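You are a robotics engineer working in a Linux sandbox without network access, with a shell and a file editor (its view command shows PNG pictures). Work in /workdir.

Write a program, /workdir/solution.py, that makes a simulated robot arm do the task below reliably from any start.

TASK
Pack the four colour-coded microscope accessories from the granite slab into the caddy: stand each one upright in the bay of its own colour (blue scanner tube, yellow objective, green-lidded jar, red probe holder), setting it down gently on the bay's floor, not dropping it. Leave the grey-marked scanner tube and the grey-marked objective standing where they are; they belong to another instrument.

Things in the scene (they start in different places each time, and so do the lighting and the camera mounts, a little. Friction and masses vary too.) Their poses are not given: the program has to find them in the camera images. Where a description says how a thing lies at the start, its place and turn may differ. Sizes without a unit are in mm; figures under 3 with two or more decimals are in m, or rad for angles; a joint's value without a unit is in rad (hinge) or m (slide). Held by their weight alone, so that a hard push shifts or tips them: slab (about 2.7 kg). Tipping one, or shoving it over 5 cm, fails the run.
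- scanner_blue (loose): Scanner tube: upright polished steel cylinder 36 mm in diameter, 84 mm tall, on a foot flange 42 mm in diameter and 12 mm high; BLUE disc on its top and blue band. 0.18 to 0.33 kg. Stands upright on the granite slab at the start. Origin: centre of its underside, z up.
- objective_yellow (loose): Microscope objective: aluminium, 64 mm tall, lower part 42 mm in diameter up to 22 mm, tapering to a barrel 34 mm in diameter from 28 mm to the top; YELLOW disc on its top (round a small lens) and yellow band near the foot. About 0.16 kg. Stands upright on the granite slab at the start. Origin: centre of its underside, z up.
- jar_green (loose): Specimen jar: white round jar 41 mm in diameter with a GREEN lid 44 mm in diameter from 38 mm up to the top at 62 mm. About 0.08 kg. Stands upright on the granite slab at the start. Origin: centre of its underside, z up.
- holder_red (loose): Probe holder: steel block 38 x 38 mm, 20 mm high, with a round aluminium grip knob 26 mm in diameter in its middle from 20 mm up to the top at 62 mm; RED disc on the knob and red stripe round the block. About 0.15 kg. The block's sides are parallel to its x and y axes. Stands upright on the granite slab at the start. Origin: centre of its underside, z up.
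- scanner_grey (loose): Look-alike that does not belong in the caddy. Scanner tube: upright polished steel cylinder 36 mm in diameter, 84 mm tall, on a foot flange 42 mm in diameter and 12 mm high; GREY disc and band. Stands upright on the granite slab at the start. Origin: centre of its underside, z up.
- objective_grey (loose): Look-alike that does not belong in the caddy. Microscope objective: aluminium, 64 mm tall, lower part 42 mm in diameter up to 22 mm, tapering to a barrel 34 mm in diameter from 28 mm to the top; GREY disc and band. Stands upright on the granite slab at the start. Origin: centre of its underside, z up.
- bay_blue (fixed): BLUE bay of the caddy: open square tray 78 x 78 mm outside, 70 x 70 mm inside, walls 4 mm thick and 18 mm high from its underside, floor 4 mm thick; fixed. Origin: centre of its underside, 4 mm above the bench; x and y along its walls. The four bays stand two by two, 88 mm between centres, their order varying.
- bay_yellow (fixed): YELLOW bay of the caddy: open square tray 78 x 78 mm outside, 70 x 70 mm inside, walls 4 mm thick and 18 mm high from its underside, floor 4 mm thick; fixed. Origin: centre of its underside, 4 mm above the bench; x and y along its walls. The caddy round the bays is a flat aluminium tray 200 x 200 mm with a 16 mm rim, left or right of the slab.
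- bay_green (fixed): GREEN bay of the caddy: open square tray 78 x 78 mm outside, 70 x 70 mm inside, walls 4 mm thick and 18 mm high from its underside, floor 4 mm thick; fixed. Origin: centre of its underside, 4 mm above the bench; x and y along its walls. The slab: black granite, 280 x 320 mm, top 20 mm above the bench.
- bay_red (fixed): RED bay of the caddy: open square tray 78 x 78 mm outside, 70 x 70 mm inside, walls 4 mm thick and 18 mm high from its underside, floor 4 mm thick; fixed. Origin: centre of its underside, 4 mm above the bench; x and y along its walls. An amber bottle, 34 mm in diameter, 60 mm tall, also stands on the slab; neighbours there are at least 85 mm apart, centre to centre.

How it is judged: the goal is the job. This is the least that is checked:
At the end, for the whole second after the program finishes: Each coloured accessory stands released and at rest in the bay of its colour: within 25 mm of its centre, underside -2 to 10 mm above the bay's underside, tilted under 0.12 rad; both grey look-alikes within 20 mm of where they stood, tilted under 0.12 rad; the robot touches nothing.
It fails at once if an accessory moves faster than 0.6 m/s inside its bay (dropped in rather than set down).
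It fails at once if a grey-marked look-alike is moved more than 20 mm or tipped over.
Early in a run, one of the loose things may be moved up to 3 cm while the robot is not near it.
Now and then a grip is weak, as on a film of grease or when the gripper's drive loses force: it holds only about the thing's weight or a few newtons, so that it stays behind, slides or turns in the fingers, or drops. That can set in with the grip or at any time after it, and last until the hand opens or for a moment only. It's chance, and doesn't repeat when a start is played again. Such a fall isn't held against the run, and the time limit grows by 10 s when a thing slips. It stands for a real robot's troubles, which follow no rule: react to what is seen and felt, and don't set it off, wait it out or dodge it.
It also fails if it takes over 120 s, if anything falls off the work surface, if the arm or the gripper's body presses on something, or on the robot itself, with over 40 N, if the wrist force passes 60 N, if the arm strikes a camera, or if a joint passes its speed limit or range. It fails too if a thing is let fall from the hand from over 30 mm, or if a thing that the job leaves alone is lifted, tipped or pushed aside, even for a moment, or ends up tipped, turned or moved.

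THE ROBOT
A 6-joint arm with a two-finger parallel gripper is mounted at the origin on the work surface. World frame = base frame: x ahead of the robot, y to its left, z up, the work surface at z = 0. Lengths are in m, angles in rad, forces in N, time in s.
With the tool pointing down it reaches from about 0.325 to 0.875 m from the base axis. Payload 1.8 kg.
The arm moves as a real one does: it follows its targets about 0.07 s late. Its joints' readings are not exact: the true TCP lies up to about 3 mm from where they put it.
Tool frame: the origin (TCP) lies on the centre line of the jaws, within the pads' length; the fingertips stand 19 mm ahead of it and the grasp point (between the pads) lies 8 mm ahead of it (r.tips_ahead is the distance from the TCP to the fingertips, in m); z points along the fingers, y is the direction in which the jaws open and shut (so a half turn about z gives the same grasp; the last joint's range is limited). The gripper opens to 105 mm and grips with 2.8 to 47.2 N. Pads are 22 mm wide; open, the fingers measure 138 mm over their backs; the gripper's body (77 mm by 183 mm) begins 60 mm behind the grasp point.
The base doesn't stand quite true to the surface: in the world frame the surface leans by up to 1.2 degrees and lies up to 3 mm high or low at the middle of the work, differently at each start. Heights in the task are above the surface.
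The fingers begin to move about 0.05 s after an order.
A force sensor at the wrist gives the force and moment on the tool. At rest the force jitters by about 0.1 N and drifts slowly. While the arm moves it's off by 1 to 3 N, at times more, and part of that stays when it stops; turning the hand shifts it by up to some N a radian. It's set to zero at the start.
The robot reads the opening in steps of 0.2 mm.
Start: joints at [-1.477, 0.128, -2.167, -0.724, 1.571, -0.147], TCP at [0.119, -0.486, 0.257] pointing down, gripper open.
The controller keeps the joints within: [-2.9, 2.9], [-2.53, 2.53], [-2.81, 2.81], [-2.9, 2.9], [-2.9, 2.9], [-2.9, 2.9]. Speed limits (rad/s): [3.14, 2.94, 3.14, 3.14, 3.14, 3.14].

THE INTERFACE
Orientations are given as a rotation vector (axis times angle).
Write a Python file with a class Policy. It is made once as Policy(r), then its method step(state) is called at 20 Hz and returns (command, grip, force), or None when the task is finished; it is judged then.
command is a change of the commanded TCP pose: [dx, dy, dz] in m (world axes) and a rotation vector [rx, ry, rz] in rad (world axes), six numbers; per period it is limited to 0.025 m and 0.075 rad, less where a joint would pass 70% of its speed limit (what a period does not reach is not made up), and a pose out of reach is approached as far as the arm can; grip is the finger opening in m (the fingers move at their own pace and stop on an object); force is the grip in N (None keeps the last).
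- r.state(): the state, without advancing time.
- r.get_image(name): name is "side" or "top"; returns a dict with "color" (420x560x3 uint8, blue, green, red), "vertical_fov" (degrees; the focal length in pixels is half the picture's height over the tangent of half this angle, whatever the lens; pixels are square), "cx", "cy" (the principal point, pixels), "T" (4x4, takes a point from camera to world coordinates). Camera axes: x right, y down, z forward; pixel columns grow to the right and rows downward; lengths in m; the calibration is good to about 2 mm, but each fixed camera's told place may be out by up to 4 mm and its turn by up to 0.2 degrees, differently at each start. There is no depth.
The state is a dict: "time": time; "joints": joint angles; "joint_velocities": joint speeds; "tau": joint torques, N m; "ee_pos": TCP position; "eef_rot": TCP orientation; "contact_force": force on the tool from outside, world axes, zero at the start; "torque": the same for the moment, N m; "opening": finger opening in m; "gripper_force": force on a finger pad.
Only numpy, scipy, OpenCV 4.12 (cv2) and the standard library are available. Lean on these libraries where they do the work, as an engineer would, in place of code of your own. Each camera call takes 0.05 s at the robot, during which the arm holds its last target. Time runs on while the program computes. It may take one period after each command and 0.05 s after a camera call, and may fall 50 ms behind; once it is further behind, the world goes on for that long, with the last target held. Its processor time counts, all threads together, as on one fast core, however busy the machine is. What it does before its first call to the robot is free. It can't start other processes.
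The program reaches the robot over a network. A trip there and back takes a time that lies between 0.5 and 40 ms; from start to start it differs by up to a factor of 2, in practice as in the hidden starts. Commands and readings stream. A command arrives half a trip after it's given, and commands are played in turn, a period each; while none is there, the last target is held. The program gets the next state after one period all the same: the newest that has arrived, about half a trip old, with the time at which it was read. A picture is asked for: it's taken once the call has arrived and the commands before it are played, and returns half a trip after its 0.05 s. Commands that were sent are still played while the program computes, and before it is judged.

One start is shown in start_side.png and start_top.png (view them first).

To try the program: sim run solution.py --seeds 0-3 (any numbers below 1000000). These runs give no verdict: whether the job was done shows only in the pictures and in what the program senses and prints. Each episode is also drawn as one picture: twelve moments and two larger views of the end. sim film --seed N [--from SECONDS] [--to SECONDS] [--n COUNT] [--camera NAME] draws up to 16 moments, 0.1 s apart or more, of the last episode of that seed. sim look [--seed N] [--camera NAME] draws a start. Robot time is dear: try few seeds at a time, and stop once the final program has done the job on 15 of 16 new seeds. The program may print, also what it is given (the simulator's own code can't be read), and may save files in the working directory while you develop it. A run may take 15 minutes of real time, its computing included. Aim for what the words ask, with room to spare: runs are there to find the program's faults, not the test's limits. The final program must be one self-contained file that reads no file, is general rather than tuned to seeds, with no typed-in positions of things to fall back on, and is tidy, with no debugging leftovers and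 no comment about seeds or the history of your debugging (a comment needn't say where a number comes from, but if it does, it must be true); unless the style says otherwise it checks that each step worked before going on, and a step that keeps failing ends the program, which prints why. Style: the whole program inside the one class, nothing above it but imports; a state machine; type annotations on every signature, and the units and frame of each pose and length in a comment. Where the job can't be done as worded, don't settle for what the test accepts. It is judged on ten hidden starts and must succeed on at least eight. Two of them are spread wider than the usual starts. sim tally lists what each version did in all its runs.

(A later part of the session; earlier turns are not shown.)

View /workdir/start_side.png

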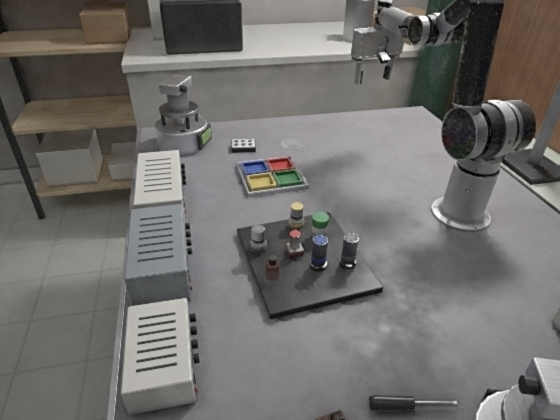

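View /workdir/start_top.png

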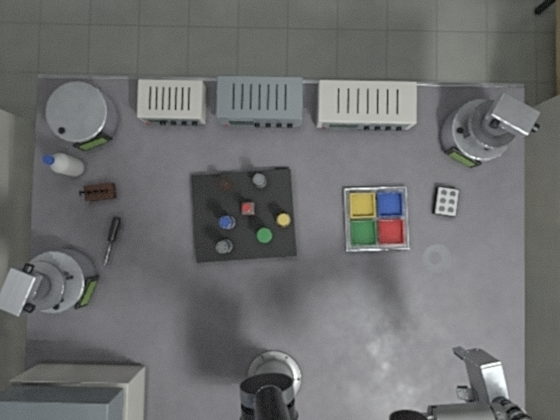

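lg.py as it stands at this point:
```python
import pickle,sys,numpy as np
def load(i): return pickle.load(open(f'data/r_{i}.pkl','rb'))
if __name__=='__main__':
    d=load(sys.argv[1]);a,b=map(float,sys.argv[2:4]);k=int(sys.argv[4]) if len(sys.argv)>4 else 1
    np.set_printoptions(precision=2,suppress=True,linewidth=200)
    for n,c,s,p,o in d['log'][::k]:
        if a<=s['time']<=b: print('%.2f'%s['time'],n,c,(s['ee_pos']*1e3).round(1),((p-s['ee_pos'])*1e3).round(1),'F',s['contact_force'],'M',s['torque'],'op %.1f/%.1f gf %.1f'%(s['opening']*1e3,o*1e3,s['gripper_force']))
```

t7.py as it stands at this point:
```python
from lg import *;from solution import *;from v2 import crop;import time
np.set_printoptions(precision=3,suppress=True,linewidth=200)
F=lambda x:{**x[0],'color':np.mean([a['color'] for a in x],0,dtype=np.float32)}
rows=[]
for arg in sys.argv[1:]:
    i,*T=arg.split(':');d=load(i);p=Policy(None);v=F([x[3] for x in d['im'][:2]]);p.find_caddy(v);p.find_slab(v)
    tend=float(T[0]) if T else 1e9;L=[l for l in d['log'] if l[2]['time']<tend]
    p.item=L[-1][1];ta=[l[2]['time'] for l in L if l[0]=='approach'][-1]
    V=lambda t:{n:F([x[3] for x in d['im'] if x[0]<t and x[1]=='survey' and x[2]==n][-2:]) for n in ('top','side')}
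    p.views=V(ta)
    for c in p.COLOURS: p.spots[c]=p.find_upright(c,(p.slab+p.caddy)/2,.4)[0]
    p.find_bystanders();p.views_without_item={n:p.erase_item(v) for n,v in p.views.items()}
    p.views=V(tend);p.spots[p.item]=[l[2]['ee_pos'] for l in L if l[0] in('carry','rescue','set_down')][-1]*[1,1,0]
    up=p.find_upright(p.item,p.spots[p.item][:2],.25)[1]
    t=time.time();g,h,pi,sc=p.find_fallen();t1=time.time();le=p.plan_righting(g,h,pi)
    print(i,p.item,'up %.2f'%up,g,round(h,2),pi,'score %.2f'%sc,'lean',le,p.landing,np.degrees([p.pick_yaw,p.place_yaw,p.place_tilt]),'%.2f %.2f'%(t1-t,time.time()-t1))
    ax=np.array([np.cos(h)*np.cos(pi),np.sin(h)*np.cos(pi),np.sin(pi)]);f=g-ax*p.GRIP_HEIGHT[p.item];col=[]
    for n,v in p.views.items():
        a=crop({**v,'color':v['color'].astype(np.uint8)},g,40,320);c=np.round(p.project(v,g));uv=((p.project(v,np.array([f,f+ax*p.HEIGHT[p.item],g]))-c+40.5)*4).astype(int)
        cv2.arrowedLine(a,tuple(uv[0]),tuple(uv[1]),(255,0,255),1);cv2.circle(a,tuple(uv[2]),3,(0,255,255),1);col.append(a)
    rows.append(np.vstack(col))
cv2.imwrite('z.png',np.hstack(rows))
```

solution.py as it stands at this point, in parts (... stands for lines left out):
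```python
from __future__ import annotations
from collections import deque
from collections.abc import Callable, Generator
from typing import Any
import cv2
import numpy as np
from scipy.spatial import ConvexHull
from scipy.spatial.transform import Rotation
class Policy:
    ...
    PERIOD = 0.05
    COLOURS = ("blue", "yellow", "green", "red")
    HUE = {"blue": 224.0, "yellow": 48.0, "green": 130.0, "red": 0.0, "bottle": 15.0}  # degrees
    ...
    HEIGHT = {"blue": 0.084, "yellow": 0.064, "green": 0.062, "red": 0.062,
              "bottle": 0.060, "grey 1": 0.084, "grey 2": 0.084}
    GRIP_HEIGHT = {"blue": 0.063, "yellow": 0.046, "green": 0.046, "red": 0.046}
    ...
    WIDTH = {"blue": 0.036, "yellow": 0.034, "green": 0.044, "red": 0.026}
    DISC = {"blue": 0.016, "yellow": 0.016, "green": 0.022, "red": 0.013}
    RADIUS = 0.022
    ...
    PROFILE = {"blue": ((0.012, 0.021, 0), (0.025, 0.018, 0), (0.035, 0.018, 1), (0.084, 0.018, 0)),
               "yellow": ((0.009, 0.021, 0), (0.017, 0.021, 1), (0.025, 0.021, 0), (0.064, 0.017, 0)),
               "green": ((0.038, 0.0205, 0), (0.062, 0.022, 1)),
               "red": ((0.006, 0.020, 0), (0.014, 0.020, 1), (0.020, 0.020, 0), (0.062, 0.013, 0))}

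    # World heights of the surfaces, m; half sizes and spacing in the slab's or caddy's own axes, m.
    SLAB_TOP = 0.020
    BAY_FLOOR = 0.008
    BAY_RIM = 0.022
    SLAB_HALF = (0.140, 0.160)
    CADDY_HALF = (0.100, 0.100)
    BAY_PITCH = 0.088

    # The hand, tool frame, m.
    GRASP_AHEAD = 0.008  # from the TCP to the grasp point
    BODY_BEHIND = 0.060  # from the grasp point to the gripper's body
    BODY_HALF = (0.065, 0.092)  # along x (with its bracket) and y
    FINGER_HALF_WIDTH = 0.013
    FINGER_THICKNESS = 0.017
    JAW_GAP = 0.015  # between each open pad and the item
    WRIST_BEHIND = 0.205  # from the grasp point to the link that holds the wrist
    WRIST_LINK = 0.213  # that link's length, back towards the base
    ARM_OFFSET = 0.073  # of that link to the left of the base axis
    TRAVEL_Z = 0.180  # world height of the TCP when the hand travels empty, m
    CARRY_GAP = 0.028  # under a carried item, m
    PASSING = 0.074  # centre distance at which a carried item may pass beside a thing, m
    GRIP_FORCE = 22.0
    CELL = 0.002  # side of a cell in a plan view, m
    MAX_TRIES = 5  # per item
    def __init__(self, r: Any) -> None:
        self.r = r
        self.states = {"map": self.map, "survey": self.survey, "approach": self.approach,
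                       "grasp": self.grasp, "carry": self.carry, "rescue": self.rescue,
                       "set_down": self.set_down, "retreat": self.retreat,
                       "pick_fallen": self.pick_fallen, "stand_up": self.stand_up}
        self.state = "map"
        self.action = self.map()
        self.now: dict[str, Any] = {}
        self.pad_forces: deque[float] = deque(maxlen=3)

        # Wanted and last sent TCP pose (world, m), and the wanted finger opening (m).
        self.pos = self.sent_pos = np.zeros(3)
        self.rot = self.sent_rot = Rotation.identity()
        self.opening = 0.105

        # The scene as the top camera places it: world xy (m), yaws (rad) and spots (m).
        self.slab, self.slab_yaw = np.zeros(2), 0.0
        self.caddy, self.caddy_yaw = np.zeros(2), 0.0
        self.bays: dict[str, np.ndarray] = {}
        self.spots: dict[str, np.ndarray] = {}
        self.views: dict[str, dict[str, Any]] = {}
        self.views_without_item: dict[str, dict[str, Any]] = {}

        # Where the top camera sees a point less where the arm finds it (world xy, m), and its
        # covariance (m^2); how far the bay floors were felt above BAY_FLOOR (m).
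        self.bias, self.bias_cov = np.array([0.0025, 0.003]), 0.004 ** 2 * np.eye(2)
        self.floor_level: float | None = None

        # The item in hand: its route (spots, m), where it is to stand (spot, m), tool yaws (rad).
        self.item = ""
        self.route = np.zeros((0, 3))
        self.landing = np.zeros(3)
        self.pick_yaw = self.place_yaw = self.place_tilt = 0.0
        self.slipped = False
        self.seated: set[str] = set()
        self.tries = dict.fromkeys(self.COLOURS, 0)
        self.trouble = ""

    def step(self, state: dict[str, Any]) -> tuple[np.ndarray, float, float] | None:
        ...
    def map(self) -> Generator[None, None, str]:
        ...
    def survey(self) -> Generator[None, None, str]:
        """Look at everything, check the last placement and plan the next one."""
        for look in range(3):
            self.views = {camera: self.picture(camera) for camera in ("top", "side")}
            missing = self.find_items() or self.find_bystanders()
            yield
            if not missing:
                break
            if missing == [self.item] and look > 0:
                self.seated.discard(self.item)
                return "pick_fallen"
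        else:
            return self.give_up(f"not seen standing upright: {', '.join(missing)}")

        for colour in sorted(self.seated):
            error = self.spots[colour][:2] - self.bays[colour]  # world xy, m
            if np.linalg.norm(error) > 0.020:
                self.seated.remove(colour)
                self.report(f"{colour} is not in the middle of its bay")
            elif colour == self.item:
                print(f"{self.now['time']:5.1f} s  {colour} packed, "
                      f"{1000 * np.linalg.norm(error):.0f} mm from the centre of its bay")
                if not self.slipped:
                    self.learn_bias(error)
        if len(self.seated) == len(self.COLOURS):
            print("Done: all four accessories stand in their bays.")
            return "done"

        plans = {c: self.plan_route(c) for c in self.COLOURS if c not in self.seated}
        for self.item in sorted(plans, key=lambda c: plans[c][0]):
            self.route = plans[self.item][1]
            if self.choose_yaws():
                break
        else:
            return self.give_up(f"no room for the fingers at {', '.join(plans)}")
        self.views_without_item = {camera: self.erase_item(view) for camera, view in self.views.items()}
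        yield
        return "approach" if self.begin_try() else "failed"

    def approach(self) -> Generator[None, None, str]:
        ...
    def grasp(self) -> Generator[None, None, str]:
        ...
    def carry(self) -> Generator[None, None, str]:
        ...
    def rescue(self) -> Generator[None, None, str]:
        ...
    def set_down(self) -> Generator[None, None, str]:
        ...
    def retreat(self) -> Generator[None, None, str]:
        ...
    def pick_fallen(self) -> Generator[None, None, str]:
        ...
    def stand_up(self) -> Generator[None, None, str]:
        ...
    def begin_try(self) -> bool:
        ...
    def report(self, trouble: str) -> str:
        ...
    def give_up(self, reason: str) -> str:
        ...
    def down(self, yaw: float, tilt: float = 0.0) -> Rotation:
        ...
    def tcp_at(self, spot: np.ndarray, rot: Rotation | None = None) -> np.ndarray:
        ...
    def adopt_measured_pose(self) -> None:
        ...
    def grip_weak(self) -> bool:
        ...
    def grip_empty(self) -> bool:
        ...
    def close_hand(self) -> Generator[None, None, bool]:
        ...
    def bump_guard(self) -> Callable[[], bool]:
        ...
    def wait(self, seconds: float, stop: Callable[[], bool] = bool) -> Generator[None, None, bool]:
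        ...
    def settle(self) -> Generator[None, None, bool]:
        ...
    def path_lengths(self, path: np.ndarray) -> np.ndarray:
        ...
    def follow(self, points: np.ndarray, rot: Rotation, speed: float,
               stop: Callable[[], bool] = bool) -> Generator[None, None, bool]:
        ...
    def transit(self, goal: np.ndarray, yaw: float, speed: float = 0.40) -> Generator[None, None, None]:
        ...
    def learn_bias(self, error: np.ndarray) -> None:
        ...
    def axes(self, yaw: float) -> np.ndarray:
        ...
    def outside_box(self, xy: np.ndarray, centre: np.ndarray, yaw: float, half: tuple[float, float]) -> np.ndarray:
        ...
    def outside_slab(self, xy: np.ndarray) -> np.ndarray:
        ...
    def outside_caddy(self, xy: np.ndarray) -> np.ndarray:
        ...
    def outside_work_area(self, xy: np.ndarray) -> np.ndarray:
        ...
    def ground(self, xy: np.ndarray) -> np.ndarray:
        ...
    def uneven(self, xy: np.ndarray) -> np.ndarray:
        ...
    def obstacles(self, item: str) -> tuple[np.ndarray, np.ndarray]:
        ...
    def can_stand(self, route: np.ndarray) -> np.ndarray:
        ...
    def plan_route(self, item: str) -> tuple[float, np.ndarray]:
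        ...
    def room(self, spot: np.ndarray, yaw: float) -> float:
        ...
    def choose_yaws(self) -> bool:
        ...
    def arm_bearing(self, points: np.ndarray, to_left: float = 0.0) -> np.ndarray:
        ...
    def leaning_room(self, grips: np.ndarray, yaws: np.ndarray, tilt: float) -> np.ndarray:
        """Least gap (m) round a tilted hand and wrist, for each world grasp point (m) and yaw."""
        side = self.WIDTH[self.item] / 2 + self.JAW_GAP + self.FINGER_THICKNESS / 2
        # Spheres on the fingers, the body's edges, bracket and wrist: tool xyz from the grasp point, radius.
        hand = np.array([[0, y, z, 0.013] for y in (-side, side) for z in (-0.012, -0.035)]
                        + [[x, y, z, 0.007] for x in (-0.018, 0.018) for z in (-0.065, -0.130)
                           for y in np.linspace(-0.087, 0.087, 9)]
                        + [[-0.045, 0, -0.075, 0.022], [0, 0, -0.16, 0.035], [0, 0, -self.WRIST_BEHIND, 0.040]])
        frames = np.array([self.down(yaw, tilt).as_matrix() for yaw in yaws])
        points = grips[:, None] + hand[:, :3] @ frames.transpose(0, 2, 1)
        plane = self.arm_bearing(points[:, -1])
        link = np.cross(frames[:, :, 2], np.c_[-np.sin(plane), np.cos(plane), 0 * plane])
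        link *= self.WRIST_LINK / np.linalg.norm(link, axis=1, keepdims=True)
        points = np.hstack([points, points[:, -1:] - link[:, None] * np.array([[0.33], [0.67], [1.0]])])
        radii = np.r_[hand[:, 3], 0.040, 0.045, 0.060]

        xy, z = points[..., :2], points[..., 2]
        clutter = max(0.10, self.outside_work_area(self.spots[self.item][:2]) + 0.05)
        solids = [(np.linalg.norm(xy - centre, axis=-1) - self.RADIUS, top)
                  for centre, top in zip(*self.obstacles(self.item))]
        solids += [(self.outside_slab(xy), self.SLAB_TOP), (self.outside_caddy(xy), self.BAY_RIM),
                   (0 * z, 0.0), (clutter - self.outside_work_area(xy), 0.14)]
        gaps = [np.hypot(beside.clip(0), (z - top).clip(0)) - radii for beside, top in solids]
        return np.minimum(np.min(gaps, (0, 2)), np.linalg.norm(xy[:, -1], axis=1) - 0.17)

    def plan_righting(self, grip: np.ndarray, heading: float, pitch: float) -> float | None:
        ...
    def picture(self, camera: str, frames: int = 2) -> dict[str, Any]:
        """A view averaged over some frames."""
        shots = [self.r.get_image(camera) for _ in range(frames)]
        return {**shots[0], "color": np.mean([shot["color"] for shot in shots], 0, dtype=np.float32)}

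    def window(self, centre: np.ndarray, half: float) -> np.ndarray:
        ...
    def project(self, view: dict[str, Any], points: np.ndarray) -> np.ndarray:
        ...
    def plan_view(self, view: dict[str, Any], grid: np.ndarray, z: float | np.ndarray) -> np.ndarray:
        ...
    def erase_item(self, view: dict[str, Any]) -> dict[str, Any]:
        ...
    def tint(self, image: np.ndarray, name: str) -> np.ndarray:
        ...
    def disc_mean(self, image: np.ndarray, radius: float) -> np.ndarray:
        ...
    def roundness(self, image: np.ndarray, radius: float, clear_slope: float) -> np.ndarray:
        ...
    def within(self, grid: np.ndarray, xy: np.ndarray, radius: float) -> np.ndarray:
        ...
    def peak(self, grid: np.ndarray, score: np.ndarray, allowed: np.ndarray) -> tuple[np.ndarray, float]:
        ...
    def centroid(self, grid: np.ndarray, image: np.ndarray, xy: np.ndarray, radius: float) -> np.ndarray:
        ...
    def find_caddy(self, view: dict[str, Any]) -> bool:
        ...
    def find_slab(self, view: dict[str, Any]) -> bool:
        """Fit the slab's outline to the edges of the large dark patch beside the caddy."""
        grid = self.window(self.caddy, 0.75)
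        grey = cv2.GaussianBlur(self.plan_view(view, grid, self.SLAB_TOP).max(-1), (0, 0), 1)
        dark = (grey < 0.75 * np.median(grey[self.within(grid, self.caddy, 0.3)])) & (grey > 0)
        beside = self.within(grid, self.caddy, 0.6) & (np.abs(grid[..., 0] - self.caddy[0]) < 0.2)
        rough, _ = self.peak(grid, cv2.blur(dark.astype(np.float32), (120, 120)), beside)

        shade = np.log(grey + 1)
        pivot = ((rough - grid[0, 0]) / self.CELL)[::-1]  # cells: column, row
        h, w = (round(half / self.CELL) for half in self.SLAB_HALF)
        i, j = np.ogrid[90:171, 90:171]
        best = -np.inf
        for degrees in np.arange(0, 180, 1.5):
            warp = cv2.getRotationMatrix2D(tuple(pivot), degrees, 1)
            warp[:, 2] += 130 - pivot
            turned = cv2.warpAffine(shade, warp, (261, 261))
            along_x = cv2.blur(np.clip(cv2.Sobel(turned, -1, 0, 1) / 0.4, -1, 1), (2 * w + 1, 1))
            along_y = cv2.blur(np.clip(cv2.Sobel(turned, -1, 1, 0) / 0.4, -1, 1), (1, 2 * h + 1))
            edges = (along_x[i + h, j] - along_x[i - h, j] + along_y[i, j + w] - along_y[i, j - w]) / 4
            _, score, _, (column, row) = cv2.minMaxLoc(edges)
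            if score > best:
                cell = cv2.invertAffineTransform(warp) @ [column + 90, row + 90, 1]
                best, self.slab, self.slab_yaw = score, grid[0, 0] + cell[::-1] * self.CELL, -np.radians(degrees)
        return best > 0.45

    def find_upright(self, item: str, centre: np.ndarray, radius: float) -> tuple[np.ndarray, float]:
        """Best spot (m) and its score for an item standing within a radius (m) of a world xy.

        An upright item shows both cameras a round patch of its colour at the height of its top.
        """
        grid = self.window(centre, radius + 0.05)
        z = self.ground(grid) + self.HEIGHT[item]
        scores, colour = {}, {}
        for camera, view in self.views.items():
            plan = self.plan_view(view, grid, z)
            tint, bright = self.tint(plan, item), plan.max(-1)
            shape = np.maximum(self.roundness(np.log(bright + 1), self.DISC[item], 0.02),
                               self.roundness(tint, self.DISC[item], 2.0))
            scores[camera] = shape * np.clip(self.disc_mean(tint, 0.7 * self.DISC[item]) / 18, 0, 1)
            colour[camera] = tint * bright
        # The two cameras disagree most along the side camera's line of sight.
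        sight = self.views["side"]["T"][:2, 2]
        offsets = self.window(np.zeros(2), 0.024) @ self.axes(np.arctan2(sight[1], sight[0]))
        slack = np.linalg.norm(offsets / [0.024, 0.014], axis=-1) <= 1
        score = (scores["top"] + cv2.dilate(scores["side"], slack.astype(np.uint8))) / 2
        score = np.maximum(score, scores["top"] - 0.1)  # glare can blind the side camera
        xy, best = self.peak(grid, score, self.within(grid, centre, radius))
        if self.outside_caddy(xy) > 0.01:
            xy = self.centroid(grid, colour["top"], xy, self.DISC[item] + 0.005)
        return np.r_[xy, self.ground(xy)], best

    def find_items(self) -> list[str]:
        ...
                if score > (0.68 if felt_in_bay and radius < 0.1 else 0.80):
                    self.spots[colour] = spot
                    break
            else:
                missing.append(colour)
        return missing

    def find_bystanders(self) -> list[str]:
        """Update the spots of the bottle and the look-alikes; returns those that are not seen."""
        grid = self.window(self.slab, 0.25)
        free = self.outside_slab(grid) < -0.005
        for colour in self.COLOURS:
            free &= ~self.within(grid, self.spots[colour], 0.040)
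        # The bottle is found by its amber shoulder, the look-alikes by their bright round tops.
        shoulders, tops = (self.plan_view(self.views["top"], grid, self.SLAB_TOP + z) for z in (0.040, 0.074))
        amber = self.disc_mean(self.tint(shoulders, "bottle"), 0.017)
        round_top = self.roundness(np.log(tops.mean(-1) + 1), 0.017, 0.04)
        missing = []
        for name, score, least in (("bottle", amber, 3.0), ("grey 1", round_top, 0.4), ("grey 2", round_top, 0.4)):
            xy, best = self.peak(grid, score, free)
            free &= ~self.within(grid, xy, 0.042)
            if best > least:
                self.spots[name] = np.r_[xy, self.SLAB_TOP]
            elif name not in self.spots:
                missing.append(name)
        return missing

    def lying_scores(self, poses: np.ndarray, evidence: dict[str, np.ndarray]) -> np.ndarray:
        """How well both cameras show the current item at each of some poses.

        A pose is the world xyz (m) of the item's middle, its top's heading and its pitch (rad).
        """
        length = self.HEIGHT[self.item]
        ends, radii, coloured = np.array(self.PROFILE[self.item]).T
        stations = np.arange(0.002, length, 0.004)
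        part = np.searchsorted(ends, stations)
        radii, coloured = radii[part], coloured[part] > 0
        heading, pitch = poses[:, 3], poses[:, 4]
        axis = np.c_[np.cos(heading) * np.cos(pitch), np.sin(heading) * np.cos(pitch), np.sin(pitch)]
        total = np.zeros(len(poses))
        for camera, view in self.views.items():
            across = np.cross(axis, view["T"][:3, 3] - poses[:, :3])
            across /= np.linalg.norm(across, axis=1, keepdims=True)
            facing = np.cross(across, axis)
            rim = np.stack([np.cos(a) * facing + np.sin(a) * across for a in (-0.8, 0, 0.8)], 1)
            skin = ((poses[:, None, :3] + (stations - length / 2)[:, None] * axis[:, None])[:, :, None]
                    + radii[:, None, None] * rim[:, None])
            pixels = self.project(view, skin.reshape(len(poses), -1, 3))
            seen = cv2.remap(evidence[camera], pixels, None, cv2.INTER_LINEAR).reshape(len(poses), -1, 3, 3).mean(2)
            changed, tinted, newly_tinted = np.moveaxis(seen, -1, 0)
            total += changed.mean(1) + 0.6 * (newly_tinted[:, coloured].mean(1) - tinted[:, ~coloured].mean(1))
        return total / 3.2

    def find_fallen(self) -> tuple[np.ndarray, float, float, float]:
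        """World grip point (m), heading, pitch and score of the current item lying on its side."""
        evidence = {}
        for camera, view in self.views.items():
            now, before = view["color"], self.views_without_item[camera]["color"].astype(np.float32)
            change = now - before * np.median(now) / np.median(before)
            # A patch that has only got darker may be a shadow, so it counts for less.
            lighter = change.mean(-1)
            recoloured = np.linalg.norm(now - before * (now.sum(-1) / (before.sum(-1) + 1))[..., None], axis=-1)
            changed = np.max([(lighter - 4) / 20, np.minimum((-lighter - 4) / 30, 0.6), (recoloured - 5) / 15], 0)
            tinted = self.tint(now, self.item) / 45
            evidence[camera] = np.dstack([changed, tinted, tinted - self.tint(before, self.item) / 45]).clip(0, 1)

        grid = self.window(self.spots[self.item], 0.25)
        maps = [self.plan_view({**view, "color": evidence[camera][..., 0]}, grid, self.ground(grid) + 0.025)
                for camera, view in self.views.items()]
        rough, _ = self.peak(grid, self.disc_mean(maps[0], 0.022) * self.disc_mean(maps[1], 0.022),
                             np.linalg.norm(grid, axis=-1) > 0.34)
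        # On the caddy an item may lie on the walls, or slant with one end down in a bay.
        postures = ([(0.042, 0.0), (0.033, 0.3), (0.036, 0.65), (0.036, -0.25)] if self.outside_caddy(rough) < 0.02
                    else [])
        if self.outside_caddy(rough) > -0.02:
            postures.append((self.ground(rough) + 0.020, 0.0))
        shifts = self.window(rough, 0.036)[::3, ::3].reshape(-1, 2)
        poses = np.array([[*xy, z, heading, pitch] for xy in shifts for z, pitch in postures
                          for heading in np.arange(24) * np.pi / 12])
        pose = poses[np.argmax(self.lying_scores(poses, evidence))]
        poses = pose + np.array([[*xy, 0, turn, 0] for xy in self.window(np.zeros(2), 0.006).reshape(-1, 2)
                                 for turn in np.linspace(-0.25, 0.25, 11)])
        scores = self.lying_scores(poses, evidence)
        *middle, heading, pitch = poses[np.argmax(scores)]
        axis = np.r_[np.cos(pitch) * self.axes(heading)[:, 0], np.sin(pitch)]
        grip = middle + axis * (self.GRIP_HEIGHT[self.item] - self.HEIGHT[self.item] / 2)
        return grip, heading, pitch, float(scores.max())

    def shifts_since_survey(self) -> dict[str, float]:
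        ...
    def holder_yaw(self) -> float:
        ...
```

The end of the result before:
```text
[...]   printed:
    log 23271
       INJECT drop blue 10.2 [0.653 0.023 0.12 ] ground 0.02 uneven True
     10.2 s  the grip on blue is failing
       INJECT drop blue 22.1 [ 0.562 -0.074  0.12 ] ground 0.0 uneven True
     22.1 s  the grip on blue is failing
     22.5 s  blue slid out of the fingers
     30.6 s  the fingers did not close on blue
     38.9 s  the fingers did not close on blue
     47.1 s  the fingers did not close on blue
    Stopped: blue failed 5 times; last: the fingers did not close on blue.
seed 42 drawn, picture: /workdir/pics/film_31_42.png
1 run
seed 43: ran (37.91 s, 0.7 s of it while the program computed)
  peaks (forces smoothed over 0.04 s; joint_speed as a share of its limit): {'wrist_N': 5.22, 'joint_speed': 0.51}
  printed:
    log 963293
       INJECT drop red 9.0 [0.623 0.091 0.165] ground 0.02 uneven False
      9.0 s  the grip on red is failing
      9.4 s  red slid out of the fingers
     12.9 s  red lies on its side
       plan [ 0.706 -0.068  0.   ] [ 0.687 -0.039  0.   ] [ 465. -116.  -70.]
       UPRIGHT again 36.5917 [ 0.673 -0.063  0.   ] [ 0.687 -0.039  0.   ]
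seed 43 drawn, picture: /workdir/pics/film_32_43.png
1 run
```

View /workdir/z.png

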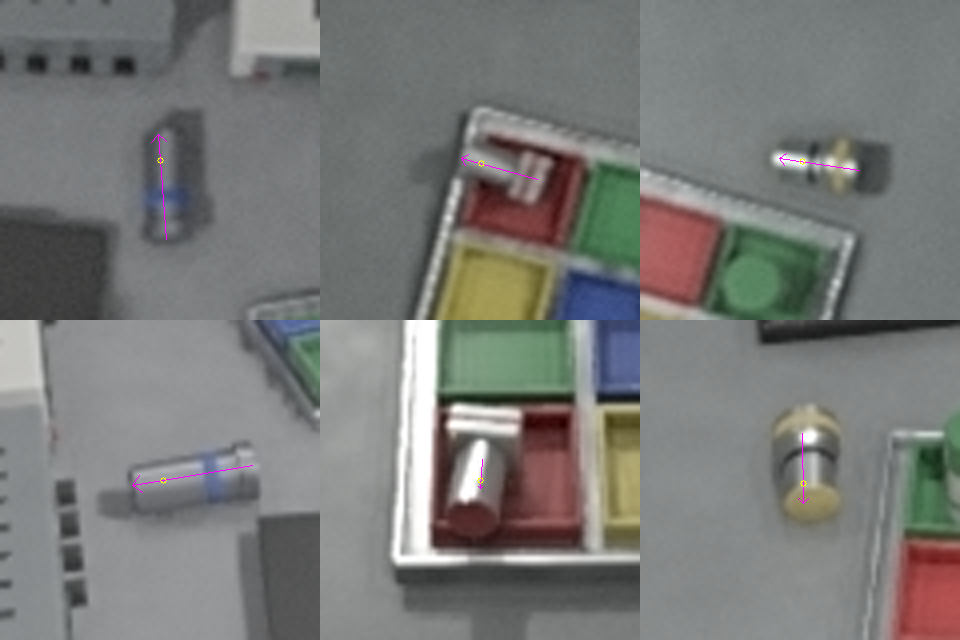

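```bash
cd /workdir; python3 t7.py 635746 656060:13.5 23271:26.9 963293:12.95
```

View /workdir/z.png

View /workdir/pics/film_32_43.png

```text
635746 green up 0.71 [0.678 0.08  0.02 ] 5.87 0.0 score 0.73 lean None [0. 0. 0.] [0. 0. 0.] 0.15 0.01
656060 yellow up 0.90 [ 0.41  -0.066  0.02 ] 0.94 0.0 score 0.42 lean None [0. 0. 0.] [0. 0. 0.] 0.14 0.01
23271 blue up 0.81 [ 0.526 -0.016  0.02 ] 1.67 0.0 score 0.61 lean -0.20943951023931956 [ 0.393 -0.134  0.   ] [ 95.73  -92.011  70.   ] 0.20 0.02
963293 red up 0.78 [ 0.706 -0.069  0.02 ] 4.92 0.0 score 0.49 lean 0.0 [ 0.687 -0.039  0.   ] [ 462.135 -115.952  -70.   ] 0.18 0.02
```

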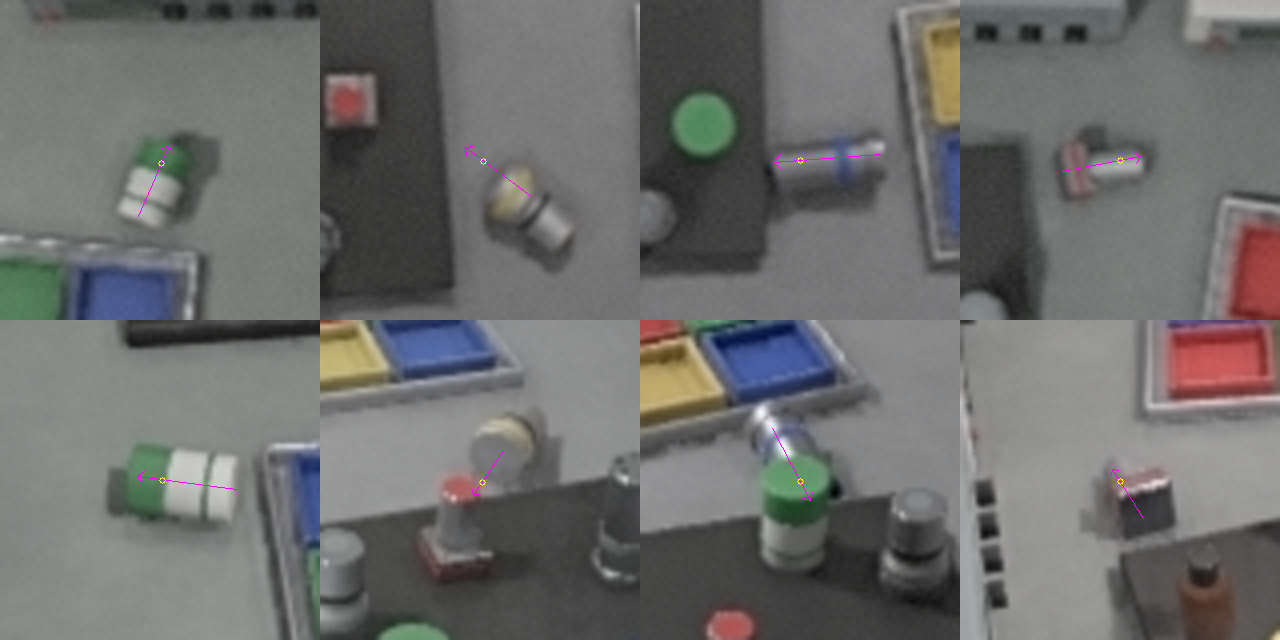

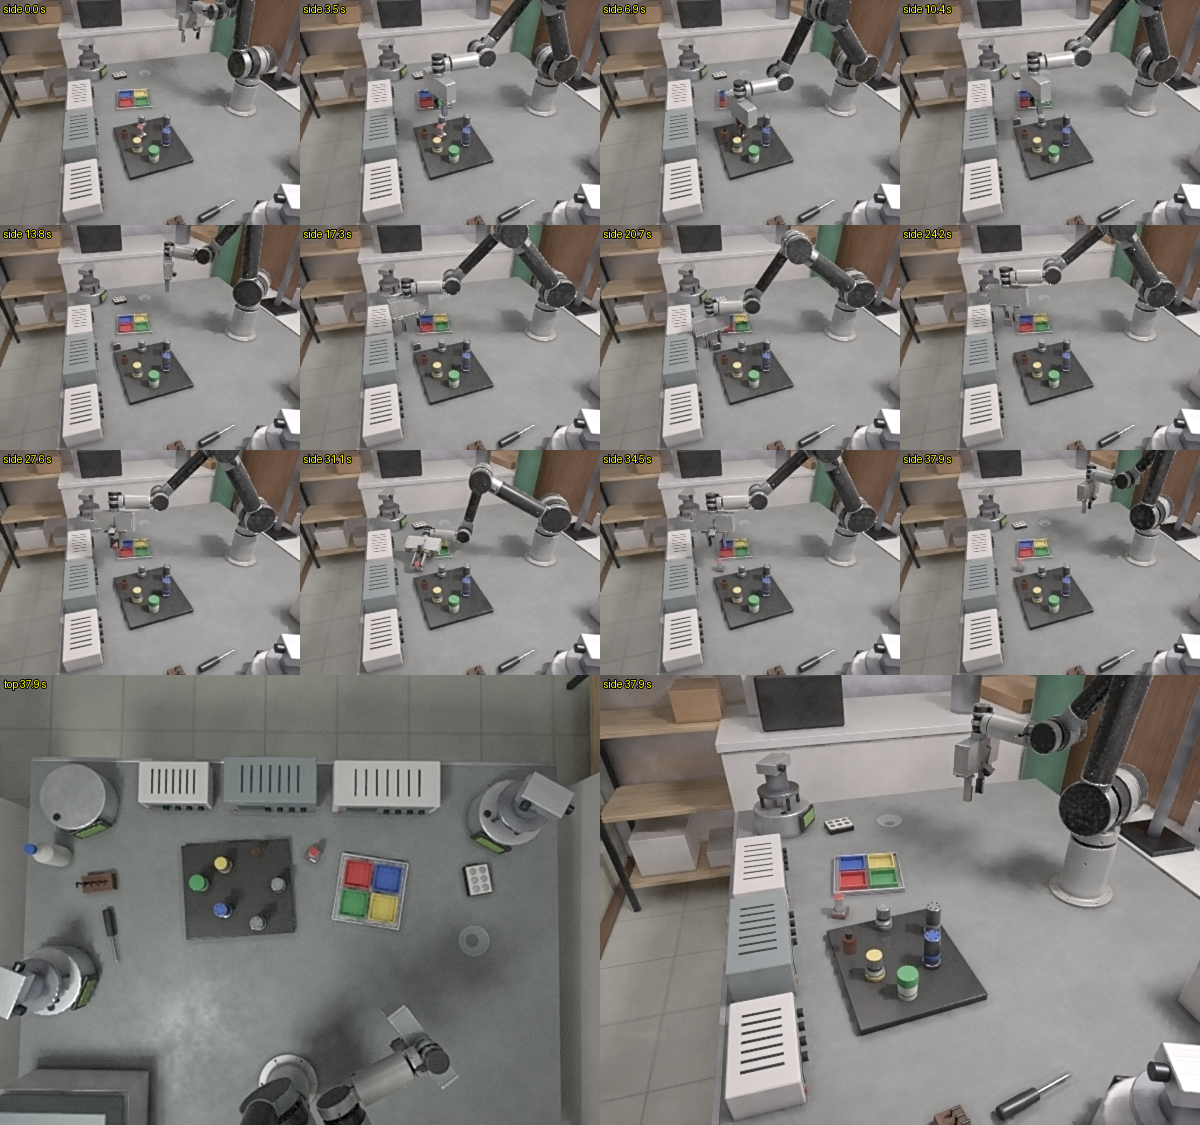

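```bash
cd /workdir; python3 - <<'E'
s=open('solution.py').read()
def rep(a,b,n=1):
    global s
    assert s.count(a)>=1,a
    s=s.replace(a,b)
a=s.index("    def find_upright(");b=s.index("    def find_bystanders(")
s=s[:a]+'''    def find_clutter(self, view: dict[str, Any]) -> None:
        """Map the distance (m) to whatever stands round the work area, from its edges."""
        grid = self.window(self.caddy, self.MAP_HALF)
        shade = cv2.GaussianBlur(np.log(self.plan_view(view, grid, 0.0).mean(-1) + 1), (0, 0), 1.5)
        edges = (np.hypot(*np.gradient(shade)) > 0.045) & (self.outside_work_area(grid) > 0.05)
        self.clutter = self.CELL * cv2.distanceTransform((~edges).astype(np.uint8), cv2.DIST_L2, 5)

    def top_scores(self, item: str, camera: str, grid: np.ndarray) -> tuple[np.ndarray, np.ndarray]:
        """How like an upright item's top each cell of a grid looks (0 to 1), and its colour there."""
        plan = self.plan_view(self.views[camera], grid, self.ground(grid) + self.HEIGHT[item])
        tint, bright = self.tint(plan, item), plan.max(-1)
        shape = np.maximum(self.roundness(np.log(bright + 1), self.DISC[item], 0.02),
                           self.roundness(tint, self.DISC[item], 2.0))
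        # Glare pales the colours at the side camera's low angle, so less is asked of it.
        full = 36 if camera == "top" else 18
        return shape * np.clip(self.disc_mean(tint, 0.8 * self.DISC[item]) / full, 0, 1), tint * bright

    def find_upright(self, item: str, centre: np.ndarray, radius: float) -> tuple[np.ndarray, float]:
        """Best spot (m) and its score for an item standing within a radius (m) of a world xy.

        An upright item shows both cameras a round patch of its colour at the height of its top.
        """
        grid = self.window(centre, radius + 0.05)
        (top, colour), (side, _) = self.top_scores(item, "top", grid), self.top_scores(item, "side", grid)
        # The two cameras disagree most along the side camera's line of sight.
        sight = self.views["side"]["T"][:2, 2]
        offsets = self.window(np.zeros(2), 0.026) @ self.axes(np.arctan2(sight[1], sight[0]))
        slack = np.linalg.norm(offsets / ([0.026, 0.016] if self.side_shift is None else [0.020, 0.009]), axis=-1) <= 1
        score = 0.6 * top + 0.4 * cv2.dilate(side, slack.astype(np.uint8))
        xy, best = self.peak(grid, score, self.within(grid, centre, radius))
        if self.outside_caddy(xy) > 0.01:
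            xy = self.centroid(grid, colour, xy, self.DISC[item] + 0.005)
        return np.r_[xy, self.ground(xy)], best

    def find_items(self) -> list[str]:
        """Update the accessories' spots; returns those that are not seen upright."""
        missing = []
        for colour in self.COLOURS:
            # A search is a world xy, a radius (m) and the least score that counts.
            if colour not in self.spots:
                searches = [(self.slab, 0.21, 0.68)]
            elif colour == self.item and (self.slipped or colour not in self.seated):
                searches = [(self.spots[colour][:2], radius, 0.84) for radius in (0.05, 0.25)]
            else:
                searches = [(self.spots[colour][:2], 0.05, 0.68)]
            for centre, radius, least in searches:
                spot, score = self.find_upright(colour, centre, radius)
                if score > least:
                    self.spots[colour] = spot
                    break
            else:
                missing.append(colour)
        return missing

    def align_side_camera(self) -> None:
        """Shift the side camera so that it agrees with the top one on where the items stand."""
        shifts = []
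        for colour in self.COLOURS:
            xy = self.spots[colour][:2]
            grid = self.window(xy, 0.07)
            shifts.append(xy - self.peak(grid, self.top_scores(colour, "side", grid)[0], self.within(grid, xy, 0.028))[0])
        self.side_shift = np.median(shifts, 0)
        self.views["side"]["T"][:2, 3] += self.side_shift

'''+s[b:]
rep("""        return {**shots[0], "color": np.mean(""","""        pose = np.array(shots[0]["T"])  # camera to world, m
        if camera == "side" and self.side_shift is not None:
            pose[:2, 3] += self.side_shift
        return {**shots[0], "T": pose, "color": np.mean(""")
rep("""        self.views: dict[str, dict[str, Any]] = {}
""","""        self.clutter = np.zeros((0, 0))  # distance to other things on the bench, m, on a grid round the caddy
        self.side_shift: np.ndarray | None = None  # correction of the side camera's place, world xy, m
        self.views: dict[str, dict[str, Any]] = {}
""")
rep("""            if found:
""","""            if found:
                self.find_clutter(view)
""")
rep("""        for colour in sorted(self.seated):
""","""        if self.side_shift is None:
            self.align_side_camera()

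        for colour in sorted(self.seated):
""")
rep("""upright: {', '.join(missing)}")

""","""upright: {', '.join(missing)}")
""")
rep("""    MAX_TRIES""","""    MAP_HALF = 0.75  # half the side of the area mapped round the caddy, m
    MAX_TRIES""")
rep("self.window(self.caddy, 0.75)","self.window(self.caddy, self.MAP_HALF)")
rep("""        clutter = max(0.10, self.outside_work_area(self.spots[self.item][:2]) + 0.05)
""","""        cells = ((xy - self.caddy + self.MAP_HALF) / self.CELL).astype(int).clip(0, len(self.clutter) - 1)
""")
rep("(clutter - self.outside_work_area(xy), 0.14)]","(self.clutter[cells[..., 0], cells[..., 1]], self.CLUTTER_TOP)]")
rep("""    BAY_RIM = 0.022
""","""    BAY_RIM = 0.022
    CLUTTER_TOP = 0.140  # allowed for anything else on the bench
""")
rep("""            changed = np.max([(lighter - 4) / 20, np.minimum((-lighter - 4) / 30, 0.6), (recoloured - 5) / 15], 0)
""","""            detail = cv2.GaussianBlur(np.abs(lighter - cv2.GaussianBlur(lighter, (0, 0), 2)), (0, 0), 1.2)
            changed = np.max([(lighter - 4) / 20, np.minimum((-lighter - 4) / 30, 0.5),
                              (recoloured - 5) / 15, (detail - 3) / 6], 0)
""")
rep("return total / 3.2","return total / 3.2 - 0.04 * np.abs(pitch)")
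rep("(0.033, 0.3), (0.036, 0.65)","(0.033, 0.25), (0.036, 0.6)")
open('solution.py','w').write(s)
t=open('t7.py').read()
t=t.replace("p.find_slab(v)","p.find_slab(v);p.find_clutter(v);cl.append(cv2.resize((np.clip(p.plan_view(v,p.window(p.caddy,.75),0.),0,255)*np.where(p.clutter==0,0,1)[...,None]+np.where(p.clutter==0,1,0)[...,None]*[0,0,255]).astype(np.uint8)[::-1,::-1],(450,450)))").replace("rows=[]","rows=[];cl=[]")
t=t.replace("p.find_bystanders();","p.align_side_camera();p.find_bystanders();").replace("p.views=V(tend);","p.views=V(tend);p.views['side']['T']=p.views['side']['T'].copy();p.views['side']['T'][:2,3]+=p.side_shift;").replace("p.views=V(ta)\n","p.views=V(ta);p.views['side']['T']=p.views['side']['T'].copy()\n")
t=t.replace("crop({**v,'color':v['color'].astype(np.uint8)},g,40,320)","crop({**v,'color':v['color'].astype(np.uint8)},g,30,240)").replace("40.5","30.5")
t+="cv2.imwrite('z2.png',np.hstack(cl[:4]))\n"
open('t7.py','w').write(t)
E
python3 t7.py 5197830960 5197794969 5197795008 635746 656060:13.5 23271:26.9 963293:12.95
cat > t8.py <<'E'
from lg import *;from solution import *
F=lambda x:{**x[0],'T':x[0]['T'].copy(),'color':np.mean([a['color'] for a in x],0,dtype=np.float32)}
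res={}
for i in sys.argv[1:]:
    d=load(i);p=Policy(None);v=F([x[3] for x in d['im'][:2]]);p.find_caddy(v);p.find_slab(v)
    G={n:[x[3] for x in d['im'] if x[1]=='survey' and x[2]==n] for n in ('top','side')}
    for k in range(0,len(G['top']),2):
        p.views={n:F(G[n][k:k+2]) for n in G}
        if k: p.views['side']['T'][:2,3]+=p.side_shift
        for c in p.COLOURS:
            p.spots[c],sc=p.find_upright(c,(p.slab+p.caddy)/2,.38);res.setdefault((c,float(p.spots[c][2])),[]).append(round(sc,2))
            if p.spots[c][2]!=.008: res.setdefault((c,'empty'),[]).append(round(p.find_upright(c,p.bays[c],.05)[1],2))
        if not k: p.align_side_camera();print(p.side_shift,end='')
print()
for k,v in sorted(res.items(),key=str): print(k,len(v),sorted(v)[-4:] if k[1]=='empty' else sorted(v)[:6])
E
python3 t8.py 217556 307889 516753 499509 710208 846377 605884 47491 776429 134784 212767 345346
```

View /workdir/z.png

View /workdir/z2.png

```text
5197830960 blue up 0.52 [ 0.734 -0.069  0.02 ] 0.05 0.0 score 0.77 lean -0.20943951023931956 [ 0.365 -0.207  0.   ] [   2.865 -102.965   70.   ] 0.22 0.01
5197794969 red up 0.75 [0.649 0.354 0.042] 1.31 0.0 score 0.59 lean -0.7853981633974483 [0.428 0.315 0.   ] [ 75.   -45.87  45.  ] 0.32 0.03
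5197795008 yellow up 0.51 [0.637 0.109 0.02 ] 1.41 0.0 score 0.80 lean None [0. 0. 0.] [0. 0. 0.] 0.15 0.01
635746 green up 0.42 [0.676 0.081 0.02 ] 5.86 0.0 score 0.82 lean -0.4363323129985824 [0.398 0.025 0.   ] [335.73  -69.966  65.   ] 0.13 0.01
656060 yellow up 0.66 [ 0.37  -0.116  0.02 ] 4.24 0.0 score 0.58 lean -0.7853981633974483 [ 0.377 -0.144  0.   ] [ 242.865 -100.638   45.   ] 0.20 0.03
23271 blue up 0.74 [ 0.526 -0.016  0.02 ] 1.68 0.0 score 0.69 lean -0.20943951023931956 [ 0.393 -0.134  0.   ] [ 96.406 -92.011  70.   ] 0.17 0.01
963293 red up 0.49 [ 0.705 -0.069  0.02 ] 4.97 0.0 score 0.65 lean 0.0 [ 0.687 -0.039  0.   ] [ 465.    -115.952  -70.   ] 0.15 0.01
[-0.002  0.006][0.006 0.   ][ 0.    -0.001][0.002 0.002][-0.005  0.009][-0.001 -0.005][-0.008 -0.006][ 0.006 -0.007][0.    0.005][-0.001 -0.009][-0.008 -0.004][0.008 0.007]
('blue', 'empty') 34 [0.43, 0.44, 0.45, 0.52]
('blue', 0.008) 28 [0.85, 0.89, 0.89, 0.91, 0.91, 0.92]
('blue', 0.02) 34 [0.98, 0.98, 0.98, 0.98, 0.99, 0.99]
('green', 'empty') 31 [0.55, 0.56, 0.57, 0.59]
('green', 0.008) 31 [0.76, 0.77, 0.77, 0.84, 0.89, 0.9]
('green', 0.02) 31 [0.89, 0.94, 0.94, 0.94, 0.94, 0.95]
('red', 'empty') 32 [0.63, 0.67, 0.68, 0.68]
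('red', 0.008) 30 [0.89, 0.89, 0.9, 0.91, 0.91, 0.91]
('red', 0.02) 32 [0.98, 0.98, 0.98, 0.98, 0.98, 0.98]
('yellow', 'empty') 34 [0.6, 0.61, 0.61, 0.61]
('yellow', 0.008) 28 [0.97, 0.97, 0.97, 0.98, 0.98, 0.98]
('yellow', 0.02) 34 [0.99, 1.0, 1.0, 1.0, 1.0, 1.0]
```

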